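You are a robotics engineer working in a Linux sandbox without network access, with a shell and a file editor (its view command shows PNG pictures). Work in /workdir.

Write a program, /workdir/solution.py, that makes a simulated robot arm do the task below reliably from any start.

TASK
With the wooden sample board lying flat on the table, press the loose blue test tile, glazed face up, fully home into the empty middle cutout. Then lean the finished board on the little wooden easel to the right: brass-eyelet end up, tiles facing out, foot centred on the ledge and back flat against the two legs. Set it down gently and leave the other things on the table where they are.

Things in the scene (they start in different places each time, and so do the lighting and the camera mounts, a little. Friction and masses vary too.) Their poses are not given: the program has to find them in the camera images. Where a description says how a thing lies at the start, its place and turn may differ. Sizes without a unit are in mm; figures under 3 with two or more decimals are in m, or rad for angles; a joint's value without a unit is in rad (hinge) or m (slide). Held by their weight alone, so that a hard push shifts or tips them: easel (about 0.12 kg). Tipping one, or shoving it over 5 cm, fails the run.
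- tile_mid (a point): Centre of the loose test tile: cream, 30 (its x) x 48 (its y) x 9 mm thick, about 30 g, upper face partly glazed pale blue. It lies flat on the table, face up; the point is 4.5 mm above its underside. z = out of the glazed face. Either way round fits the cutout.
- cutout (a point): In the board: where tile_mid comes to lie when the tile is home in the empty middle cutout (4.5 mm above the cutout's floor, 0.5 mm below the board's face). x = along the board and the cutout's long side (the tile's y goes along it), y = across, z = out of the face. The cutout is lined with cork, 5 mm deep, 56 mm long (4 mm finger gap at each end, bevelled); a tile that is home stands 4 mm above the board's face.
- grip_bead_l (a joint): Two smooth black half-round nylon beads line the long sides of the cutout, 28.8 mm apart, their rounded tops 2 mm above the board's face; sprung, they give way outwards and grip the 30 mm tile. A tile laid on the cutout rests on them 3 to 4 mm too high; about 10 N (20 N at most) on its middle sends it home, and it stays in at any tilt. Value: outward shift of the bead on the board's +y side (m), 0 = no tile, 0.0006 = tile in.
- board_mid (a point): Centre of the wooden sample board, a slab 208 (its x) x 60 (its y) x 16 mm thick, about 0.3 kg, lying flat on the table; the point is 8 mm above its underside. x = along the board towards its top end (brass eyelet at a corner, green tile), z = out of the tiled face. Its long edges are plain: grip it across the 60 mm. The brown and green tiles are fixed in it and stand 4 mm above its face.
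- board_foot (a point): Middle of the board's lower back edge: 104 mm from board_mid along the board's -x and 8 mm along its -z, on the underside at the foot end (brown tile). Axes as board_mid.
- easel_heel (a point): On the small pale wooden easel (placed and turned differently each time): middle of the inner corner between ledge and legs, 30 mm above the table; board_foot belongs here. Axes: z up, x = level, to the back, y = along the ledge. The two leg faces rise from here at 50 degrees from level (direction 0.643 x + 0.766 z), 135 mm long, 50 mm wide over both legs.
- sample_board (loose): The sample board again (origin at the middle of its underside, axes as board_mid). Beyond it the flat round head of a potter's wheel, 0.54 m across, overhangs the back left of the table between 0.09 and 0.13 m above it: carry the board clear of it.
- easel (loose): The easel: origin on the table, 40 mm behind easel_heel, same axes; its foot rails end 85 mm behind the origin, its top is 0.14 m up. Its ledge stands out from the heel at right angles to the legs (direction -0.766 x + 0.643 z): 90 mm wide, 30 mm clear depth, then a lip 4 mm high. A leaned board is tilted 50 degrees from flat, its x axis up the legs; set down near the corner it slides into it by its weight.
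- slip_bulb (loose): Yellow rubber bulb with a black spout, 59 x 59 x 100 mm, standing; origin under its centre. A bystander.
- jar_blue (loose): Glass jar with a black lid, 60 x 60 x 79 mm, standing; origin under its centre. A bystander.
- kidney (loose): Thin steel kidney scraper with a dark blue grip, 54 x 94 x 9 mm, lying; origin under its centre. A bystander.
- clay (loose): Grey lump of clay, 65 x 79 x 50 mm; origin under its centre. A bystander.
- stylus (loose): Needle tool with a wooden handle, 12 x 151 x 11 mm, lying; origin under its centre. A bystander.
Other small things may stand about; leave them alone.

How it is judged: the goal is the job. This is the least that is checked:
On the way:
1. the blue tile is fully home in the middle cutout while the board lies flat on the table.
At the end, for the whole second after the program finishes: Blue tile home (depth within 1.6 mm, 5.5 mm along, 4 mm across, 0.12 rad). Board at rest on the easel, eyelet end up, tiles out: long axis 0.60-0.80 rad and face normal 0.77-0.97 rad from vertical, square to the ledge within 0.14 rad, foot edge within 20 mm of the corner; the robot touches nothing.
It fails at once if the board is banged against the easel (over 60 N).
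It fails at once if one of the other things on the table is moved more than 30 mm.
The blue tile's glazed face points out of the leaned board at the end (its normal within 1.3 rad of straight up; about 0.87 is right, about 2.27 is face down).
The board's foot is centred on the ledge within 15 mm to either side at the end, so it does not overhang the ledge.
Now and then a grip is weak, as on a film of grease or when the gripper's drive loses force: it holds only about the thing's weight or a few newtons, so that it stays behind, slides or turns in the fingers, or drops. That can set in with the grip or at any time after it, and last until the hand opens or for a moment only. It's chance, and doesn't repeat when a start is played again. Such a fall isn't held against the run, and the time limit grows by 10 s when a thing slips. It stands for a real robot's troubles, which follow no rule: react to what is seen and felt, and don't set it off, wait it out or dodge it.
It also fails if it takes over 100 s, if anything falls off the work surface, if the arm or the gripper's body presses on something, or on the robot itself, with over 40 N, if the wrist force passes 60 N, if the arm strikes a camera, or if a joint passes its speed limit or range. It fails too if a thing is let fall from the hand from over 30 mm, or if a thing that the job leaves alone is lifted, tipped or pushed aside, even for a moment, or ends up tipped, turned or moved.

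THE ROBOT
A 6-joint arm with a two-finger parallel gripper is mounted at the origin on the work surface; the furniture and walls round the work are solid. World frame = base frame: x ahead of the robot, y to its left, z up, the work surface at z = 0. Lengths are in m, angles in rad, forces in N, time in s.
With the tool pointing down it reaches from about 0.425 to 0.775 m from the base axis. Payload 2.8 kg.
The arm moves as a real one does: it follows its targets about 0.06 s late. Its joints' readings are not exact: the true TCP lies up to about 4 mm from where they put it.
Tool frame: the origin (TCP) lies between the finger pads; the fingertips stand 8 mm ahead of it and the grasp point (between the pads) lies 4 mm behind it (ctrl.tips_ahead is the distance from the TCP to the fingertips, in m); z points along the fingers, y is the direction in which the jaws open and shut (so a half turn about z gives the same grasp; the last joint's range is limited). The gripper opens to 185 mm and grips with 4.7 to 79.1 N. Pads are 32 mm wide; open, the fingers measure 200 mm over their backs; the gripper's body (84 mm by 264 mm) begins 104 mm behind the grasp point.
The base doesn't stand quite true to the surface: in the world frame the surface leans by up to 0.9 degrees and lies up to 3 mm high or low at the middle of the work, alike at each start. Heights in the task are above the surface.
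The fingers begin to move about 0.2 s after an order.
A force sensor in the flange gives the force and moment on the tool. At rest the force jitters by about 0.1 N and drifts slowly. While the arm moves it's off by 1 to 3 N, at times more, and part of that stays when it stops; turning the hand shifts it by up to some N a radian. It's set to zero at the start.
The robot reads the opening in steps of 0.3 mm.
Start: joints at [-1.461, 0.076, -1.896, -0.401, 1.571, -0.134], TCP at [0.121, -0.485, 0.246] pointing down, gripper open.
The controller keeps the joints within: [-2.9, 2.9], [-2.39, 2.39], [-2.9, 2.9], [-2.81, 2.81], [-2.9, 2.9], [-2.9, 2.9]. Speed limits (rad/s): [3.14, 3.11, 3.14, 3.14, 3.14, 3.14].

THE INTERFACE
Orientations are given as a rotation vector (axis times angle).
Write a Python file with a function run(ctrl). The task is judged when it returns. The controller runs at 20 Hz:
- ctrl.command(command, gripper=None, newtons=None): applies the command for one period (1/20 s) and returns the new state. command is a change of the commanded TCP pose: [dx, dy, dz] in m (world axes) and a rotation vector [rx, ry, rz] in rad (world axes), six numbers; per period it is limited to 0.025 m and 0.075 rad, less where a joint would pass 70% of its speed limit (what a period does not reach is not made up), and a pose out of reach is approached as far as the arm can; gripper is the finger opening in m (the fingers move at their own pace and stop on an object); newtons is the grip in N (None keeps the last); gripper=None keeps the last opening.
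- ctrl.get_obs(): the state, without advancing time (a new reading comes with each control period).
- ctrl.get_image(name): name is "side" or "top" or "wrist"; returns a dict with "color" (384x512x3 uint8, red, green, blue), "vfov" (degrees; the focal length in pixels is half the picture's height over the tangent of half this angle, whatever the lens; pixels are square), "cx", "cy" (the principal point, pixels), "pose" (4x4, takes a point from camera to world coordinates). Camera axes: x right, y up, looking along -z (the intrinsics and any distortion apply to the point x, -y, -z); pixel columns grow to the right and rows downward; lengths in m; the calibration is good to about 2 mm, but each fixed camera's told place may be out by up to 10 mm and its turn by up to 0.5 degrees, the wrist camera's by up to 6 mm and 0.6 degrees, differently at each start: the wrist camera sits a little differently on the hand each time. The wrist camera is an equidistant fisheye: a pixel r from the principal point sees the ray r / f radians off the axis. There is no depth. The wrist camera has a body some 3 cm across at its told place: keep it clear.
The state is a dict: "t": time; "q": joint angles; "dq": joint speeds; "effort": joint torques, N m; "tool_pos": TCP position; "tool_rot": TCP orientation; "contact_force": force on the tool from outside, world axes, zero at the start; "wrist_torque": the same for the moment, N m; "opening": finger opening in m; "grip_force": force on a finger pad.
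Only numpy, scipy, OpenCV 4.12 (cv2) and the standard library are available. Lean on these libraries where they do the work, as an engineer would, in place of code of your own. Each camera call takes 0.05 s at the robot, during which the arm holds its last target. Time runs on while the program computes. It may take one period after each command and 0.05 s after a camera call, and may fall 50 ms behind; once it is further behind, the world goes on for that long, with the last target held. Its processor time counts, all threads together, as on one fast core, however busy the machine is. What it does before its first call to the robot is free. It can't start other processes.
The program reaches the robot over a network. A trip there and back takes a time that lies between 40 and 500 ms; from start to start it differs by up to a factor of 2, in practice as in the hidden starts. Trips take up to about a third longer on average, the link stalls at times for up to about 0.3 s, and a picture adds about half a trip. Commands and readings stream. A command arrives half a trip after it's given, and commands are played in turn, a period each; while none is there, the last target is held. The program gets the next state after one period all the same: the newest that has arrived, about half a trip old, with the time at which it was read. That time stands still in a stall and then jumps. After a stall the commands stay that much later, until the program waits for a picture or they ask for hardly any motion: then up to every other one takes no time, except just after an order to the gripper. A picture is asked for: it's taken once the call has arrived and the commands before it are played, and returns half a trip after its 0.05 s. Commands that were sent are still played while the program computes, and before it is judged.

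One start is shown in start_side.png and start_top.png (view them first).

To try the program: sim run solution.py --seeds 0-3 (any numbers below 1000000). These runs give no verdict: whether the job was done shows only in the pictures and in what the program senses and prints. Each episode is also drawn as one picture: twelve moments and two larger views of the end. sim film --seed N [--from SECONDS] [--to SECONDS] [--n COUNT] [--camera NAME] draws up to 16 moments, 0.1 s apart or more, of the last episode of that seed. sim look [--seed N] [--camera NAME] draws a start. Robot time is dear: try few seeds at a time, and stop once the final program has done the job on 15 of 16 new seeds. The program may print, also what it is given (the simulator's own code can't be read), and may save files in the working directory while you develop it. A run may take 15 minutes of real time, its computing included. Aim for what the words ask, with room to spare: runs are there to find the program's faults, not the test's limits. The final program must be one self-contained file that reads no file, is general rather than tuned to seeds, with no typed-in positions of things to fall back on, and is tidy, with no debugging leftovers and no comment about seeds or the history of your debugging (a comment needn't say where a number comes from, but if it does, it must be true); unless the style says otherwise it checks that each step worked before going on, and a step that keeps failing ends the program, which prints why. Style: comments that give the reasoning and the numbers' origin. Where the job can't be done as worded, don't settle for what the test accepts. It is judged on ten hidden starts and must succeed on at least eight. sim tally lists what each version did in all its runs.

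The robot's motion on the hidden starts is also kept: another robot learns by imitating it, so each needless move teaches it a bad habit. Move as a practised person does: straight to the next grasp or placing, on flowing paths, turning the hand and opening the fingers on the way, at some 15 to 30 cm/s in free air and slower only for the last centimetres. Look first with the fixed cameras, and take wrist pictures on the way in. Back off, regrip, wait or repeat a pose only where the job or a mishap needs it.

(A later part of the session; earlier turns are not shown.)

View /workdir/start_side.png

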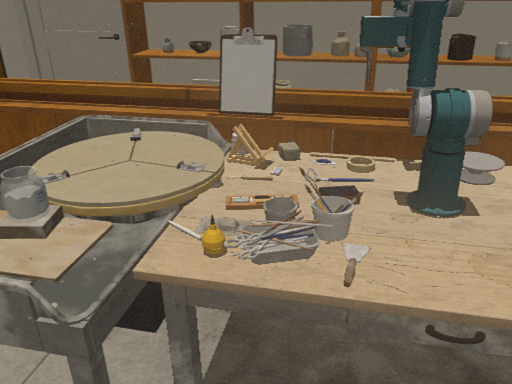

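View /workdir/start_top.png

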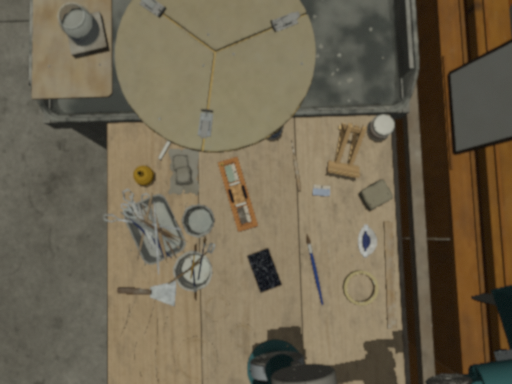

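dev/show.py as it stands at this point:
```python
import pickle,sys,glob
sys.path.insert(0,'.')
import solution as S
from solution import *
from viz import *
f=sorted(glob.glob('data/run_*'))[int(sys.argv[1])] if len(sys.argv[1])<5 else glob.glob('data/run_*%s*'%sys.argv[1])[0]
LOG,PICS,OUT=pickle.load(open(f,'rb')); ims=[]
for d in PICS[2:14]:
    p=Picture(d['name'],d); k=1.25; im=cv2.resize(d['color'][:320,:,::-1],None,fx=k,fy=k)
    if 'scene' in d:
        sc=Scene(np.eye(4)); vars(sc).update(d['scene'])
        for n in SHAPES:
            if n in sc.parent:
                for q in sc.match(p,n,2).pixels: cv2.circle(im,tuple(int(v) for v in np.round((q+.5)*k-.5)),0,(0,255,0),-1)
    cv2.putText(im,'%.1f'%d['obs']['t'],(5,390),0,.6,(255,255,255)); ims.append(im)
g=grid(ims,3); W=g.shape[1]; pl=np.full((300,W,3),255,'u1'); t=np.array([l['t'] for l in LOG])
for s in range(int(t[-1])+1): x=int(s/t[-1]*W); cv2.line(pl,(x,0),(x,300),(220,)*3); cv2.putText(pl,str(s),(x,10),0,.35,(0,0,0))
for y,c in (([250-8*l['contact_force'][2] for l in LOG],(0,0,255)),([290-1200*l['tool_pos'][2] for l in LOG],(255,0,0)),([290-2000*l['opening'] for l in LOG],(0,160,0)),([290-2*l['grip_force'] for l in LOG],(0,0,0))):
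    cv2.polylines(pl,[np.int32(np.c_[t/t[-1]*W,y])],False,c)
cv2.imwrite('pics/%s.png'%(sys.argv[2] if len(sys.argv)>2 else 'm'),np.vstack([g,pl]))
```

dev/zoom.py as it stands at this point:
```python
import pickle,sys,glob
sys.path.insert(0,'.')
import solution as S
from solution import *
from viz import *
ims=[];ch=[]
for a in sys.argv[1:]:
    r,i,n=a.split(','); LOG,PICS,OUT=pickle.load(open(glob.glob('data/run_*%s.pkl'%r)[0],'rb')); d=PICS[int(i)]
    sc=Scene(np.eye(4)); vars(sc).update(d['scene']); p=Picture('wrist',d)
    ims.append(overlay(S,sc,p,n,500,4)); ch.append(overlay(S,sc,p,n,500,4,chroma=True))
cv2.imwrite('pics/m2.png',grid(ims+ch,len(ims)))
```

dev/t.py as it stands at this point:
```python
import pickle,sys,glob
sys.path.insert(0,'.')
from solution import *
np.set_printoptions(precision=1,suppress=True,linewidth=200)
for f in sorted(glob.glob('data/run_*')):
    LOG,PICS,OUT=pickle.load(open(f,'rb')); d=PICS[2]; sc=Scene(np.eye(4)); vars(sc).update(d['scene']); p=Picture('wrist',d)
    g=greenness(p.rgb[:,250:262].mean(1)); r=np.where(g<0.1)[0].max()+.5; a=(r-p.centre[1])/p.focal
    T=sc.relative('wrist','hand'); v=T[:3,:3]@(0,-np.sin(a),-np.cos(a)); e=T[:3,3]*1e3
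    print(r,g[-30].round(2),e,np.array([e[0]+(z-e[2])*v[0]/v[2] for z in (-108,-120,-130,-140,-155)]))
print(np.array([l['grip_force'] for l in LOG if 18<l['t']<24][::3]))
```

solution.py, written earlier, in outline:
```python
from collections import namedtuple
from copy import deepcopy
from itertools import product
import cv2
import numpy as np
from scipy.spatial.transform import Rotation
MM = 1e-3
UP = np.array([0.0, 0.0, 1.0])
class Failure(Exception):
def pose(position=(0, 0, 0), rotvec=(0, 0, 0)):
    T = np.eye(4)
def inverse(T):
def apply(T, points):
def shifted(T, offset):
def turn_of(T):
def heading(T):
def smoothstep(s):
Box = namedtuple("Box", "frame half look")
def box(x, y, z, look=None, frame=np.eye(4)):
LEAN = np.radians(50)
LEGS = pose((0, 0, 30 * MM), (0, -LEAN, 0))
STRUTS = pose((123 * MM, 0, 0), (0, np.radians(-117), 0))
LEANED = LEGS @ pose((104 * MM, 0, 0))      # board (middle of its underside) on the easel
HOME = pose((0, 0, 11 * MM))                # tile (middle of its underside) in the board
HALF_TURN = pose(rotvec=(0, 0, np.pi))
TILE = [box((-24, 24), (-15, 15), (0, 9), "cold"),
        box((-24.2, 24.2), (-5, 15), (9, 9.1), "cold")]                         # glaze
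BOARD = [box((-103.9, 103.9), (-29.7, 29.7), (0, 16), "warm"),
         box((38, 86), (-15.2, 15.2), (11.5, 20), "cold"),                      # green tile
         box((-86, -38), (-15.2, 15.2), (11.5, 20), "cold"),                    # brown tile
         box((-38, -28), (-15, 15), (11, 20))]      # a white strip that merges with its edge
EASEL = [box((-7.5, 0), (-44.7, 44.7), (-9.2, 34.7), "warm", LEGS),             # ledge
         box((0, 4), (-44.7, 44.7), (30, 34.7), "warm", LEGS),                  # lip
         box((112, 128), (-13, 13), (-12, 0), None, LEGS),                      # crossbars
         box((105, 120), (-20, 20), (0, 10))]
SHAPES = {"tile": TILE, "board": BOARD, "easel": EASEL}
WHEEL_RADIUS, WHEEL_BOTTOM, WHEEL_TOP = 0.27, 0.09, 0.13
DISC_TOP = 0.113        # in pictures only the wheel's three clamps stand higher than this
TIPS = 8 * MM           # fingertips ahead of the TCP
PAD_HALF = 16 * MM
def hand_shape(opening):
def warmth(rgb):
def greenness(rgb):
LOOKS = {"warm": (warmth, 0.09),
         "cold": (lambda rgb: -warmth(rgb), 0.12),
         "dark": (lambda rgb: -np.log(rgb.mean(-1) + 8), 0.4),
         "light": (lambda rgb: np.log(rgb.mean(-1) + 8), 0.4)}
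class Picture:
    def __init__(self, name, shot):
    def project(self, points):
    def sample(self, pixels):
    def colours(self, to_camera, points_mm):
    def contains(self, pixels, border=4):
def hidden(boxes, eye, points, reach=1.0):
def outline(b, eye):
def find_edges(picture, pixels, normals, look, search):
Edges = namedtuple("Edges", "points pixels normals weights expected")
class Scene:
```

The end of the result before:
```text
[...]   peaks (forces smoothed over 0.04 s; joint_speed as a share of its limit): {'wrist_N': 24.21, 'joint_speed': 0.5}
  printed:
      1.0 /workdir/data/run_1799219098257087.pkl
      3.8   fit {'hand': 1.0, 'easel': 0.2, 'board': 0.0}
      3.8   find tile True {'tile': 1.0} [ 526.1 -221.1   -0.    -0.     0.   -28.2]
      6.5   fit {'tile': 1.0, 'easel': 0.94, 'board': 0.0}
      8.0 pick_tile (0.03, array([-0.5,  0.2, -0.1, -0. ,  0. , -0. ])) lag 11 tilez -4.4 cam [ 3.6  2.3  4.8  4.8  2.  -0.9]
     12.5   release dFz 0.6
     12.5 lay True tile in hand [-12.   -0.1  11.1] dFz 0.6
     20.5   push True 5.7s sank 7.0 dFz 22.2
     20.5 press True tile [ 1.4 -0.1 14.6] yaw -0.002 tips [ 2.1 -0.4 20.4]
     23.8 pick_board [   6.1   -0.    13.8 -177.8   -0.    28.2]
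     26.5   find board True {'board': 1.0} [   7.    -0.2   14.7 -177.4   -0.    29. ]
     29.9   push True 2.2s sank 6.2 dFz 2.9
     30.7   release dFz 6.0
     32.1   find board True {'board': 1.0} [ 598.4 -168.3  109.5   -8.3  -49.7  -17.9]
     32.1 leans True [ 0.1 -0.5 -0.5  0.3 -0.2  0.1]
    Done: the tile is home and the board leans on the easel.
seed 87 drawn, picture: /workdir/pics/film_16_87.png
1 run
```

```bash
cd /workdir; python3 dev/show.py 888785; python3 dev/zoom.py 888785,2,easel 888785,3,easel 257087,2,easel 813274,-3,board; cat > dev/t.py <<'E'
import pickle,sys,glob
sys.path.insert(0,'.')
from solution import *
np.set_printoptions(precision=1,suppress=True,linewidth=200)
LOG,PICS,OUT=pickle.load(open(glob.glob('data/run_*888785*')[0],'rb'))
for l in LOG:
    if 16.6<l['t']<18.3: print('%.2f'%l['t'],l['cmd'][:3,3]*1e3,l['tool_pos']*1e3,l['contact_force'],'%.1f'%(l['opening']*1e3))
for d in PICS[1:]:
    sc=Scene(np.eye(4)); vars(sc).update(d['scene']); print(*[sc.world(n)[:3,3]*1e3 for n in SHAPES],sc.error[12:18]*1e3,sc.error[20:23]*1e3)
LOG,PICS,OUT=pickle.load(open(glob.glob('data/run_*740246*')[0],'rb')); vars(sc).update(PICS[-1]['scene']); g=choose_grip(tile_grip,sc); print(sc.wheel_top,g.hand.round(2).tolist())
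p=arc(sc.world('tile')@g.hand,shifted(laying_pose(sc.world('board'),inverse(g.hand)),.012*UP),.14*UP,.1*UP,(.4,.95)); ob=Obstacles(sc)
for u in np.linspace(0,1,12): print('%.1f'%(ob.clearance(p(u),.048,Load('tile',inverse(g.hand)))*1e3),joints(p(u)))
E
python3 dev/t.py
```

View /workdir/pics/m.png

View /workdir/pics/m2.png

```text
16.61 [493.1  51.2  23.9] [494.3  50.6  26.6] [-4.3 -0.8 16.9] 0.3
16.66 [493.1  51.2  23.9] [494.4  50.6  26.6] [-4.8 -0.8 18.1] 0.3
16.71 [493.1  51.2  23.8] [494.5  50.6  26.6] [-5.  -1.  18.8] 0.3
16.76 [493.1  51.2  23.7] [494.6  50.6  26.6] [-5.  -1.  19.4] 0.3
16.81 [493.1  51.2  23.7] [494.6  50.6  26.6] [-5.9 -0.8 20.3] 0.3
16.86 [493.1  51.2  23.6] [494.7  50.6  26.6] [-5.4 -1.1 20.6] 0.3
16.91 [493.1  51.2  23.6] [494.7  50.6  26.6] [-5.6 -1.2 20.6] 0.3
16.95 [493.1  51.2  23.5] [494.8  50.6  26.6] [-5.8 -0.8 21.2] 0.3
17.01 [493.1  51.2  23.5] [494.8  50.6  26.6] [-5.9 -0.9 21.7] 0.3
17.05 [493.1  51.2  23.4] [494.9  50.6  26.6] [-5.9 -0.8 22. ] 0.3
17.11 [493.1  51.2  23.9] [495.   50.6  26.6] [-6.  -0.6 22.7] 0.3
17.15 [493.1  51.2  24.7] [495.   50.6  26.6] [-5.8 -0.8 23.2] 0.3
17.21 [493.3  51.2  26.9] [495.1  50.6  26.6] [-6.3 -0.9 23.7] 0.3
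17.26 [493.5  51.2  28.5] [495.1  50.6  26.6] [-6.3 -0.7 23.9] 0.3
17.31 [493.7  51.3  29.5] [495.1  50.6  26.6] [-6.2 -0.6 24.5] 0.3
17.35 [493.9  51.3  30.4] [495.2  50.6  26.6] [-6.5 -0.6 24.7] 0.3
17.40 [494.2  51.3  31.3] [495.2  50.6  26.6] [-6.5 -0.3 25.1] 0.3
17.46 [494.4  51.4  32.1] [495.2  50.6  26.6] [-6.6 -0.5 24.8] 0.3
17.49 [494.7  51.4  32.9] [495.2  50.6  26.6] [-6.5 -0.6 24.7] 0.3
17.56 [495.   51.5  33.6] [494.5  50.6  26.7] [ 4.3 -1.1 11.1] 0.3
17.61 [495.3  51.5  34.3] [492.5  50.7  26.6] [ 3.  -1.3  9.9] 0.3
17.66 [495.6  51.6  34.9] [490.8  50.6  26.7] [ 1.2 -3.   6.4] 2.5
17.68 [495.9  51.6  35.5] [490.3  50.5  26.8] [ 1.1 -4.2  4.2] 5.5
17.68 [496.2  51.7  36.1] [490.3  50.5  26.8] [ 1.1 -4.2  4.2] 5.5
17.68 [496.5  51.8  36.6] [490.3  50.5  26.8] [ 1.1 -4.2  4.2] 5.5
17.85 [496.9  51.8  37.1] [489.3  51.1  28.1] [-0.3 -1.4  0. ] 34.7
17.91 [497.2  51.9  37.5] [489.9  51.2  29.1] [-1.  -1.5 -1.7] 45.4
17.95 [497.5  51.9  37.8] [492.4  51.3  31.1] [ 0.8 -1.1  1.4] 53.4
18.01 [497.7  52.   38.1] [494.   51.3  32.3] [ 1.  -0.7  1.4] 64.2
18.05 [498.   52.   38.3] [493.2  51.2  31.9] [ 1.4 -0.7  2.2] 68.8
18.11 [498.2  52.   38.4] [489.   51.1  29.5] [-1.3 -1.6 -1. ] 70.9
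18.15 [498.4  52.1  38.5] [488.3  51.2  29.3] [-0.4 -2.1 -0.9] 71.5
18.21 [498.7  52.1  38.5] [490.2  51.3  31.1] [ 0.3 -0.5  0.5] 71.8
18.26 [498.9  52.2  37.8] [491.9  51.3  32.7] [ 1.  -0.3  0.4] 71.8
[ 469.1 -173.7   -1.1] [490.6  35.6  -1.1] [ 563.7 -203.6   -1.3] [0. 0. 0. 0. 0. 0.] [-0.  -0.   2.3]
[ 473.6 -157.6   -0.1] [500.8  51.1   0.3] [ 574.6 -187.6    0.2] [ 0.2  0.1 -0.  -0.1  0.   0.1] [-1.5  1.2 -3.3]
[ 474.3 -156.1   -3.7] [498.1  51.4  -4.7] [ 574.1 -187.8   -3.2] [ 0.6  0.  -1.4  0.3 -0.1  0.6] [-6.1 -5.4 -3.4]
[498.1  51.6  22.1] [494.9  50.8  -3.4] [ 572.5 -187.2   -2.4] [ 1.6  0.5  0.2 -0.1 -0.1 -0.6] [-5.8 -2.2 -5.2]
[494.9  51.   11.6] [494.   50.9  -3.1] [ 571.8 -187.1   -2.2] [1.7 0.5 0.2 0.  0.  0.1] [-5.4 -2.1 -4.9]
[494.9  52.4   7.8] [494.   52.3  -3.2] [ 571.7 -187.    -2.2] [ 0.2  0.3 -0.2 -0.   0.  -0.1] [-5.6 -2.4 -5. ]
[494.9  52.4   7.8] [494.   52.3  -3.2] [ 571.7 -187.    -2.2] [0. 0. 0. 0. 0. 0.] [-5.6 -2.4 -5. ]
[488.   59.5   8. ] [487.   59.3  -3. ] [ 570.9 -187.9   -2.5] [ 0.  -0.  -0.5 -0.5  0.5 -0. ] [-3.  -1.7 -0.2]
[487.5  59.9   8. ] [486.5  59.8  -3. ] [ 570.5 -187.5   -2.7] [ 0.3  0.5 -0.2  0.   0.1  0.5] [-2.8 -1.3  0.1]
[ 626.  -202.2  162.5] [ 633.6 -203.9  154.8] [ 570.5 -187.5   -2.7] [0. 0. 0. 0. 0. 0.] [-2.8 -1.3  0.1]
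[ 628.5 -200.7  114.1] [ 635.8 -202.2  105.7] [ 570.5 -187.5   -2.7] [ 0.  -0.  -0.1 -0.   0.   0. ] [-2.8 -1.3  0.2]
0.113 [[-0.0, -1.0, -0.0, -0.0], [-0.99, 0.0, -0.14, -0.01], [0.14, 0.0, -0.99, 0.01], [0.0, 0.0, 0.0, 1.0]]
6.8 [-0.3  0.7 -2.  -1.   1.7 -2.2]
5.0 [-0.3  0.6 -2.  -0.9  1.7 -2.2]
18.6 [-0.3  0.5 -2.  -0.8  1.7 -2.2]
41.0 [-0.3  0.5 -2.  -0.8  1.7 -2.1]
62.6 [-0.3  0.4 -2.  -0.8  1.7 -2.1]
82.7 [-0.2  0.4 -2.  -0.7  1.7 -2.2]
81.5 [-0.2  0.4 -2.  -0.7  1.7 -2.5]
81.4 [-0.1  0.4 -2.  -0.6  1.6 -3.1]
88.5 [-0.   0.4 -2.  -0.7  1.5  2.6]
73.5 [ 0.   0.4 -2.1 -0.9  1.4  2.1]
53.0 [ 0.   0.5 -2.2 -1.1  1.4  1.8]
28.0 [ 0.   0.6 -2.2 -1.2  1.4  1.7]
```

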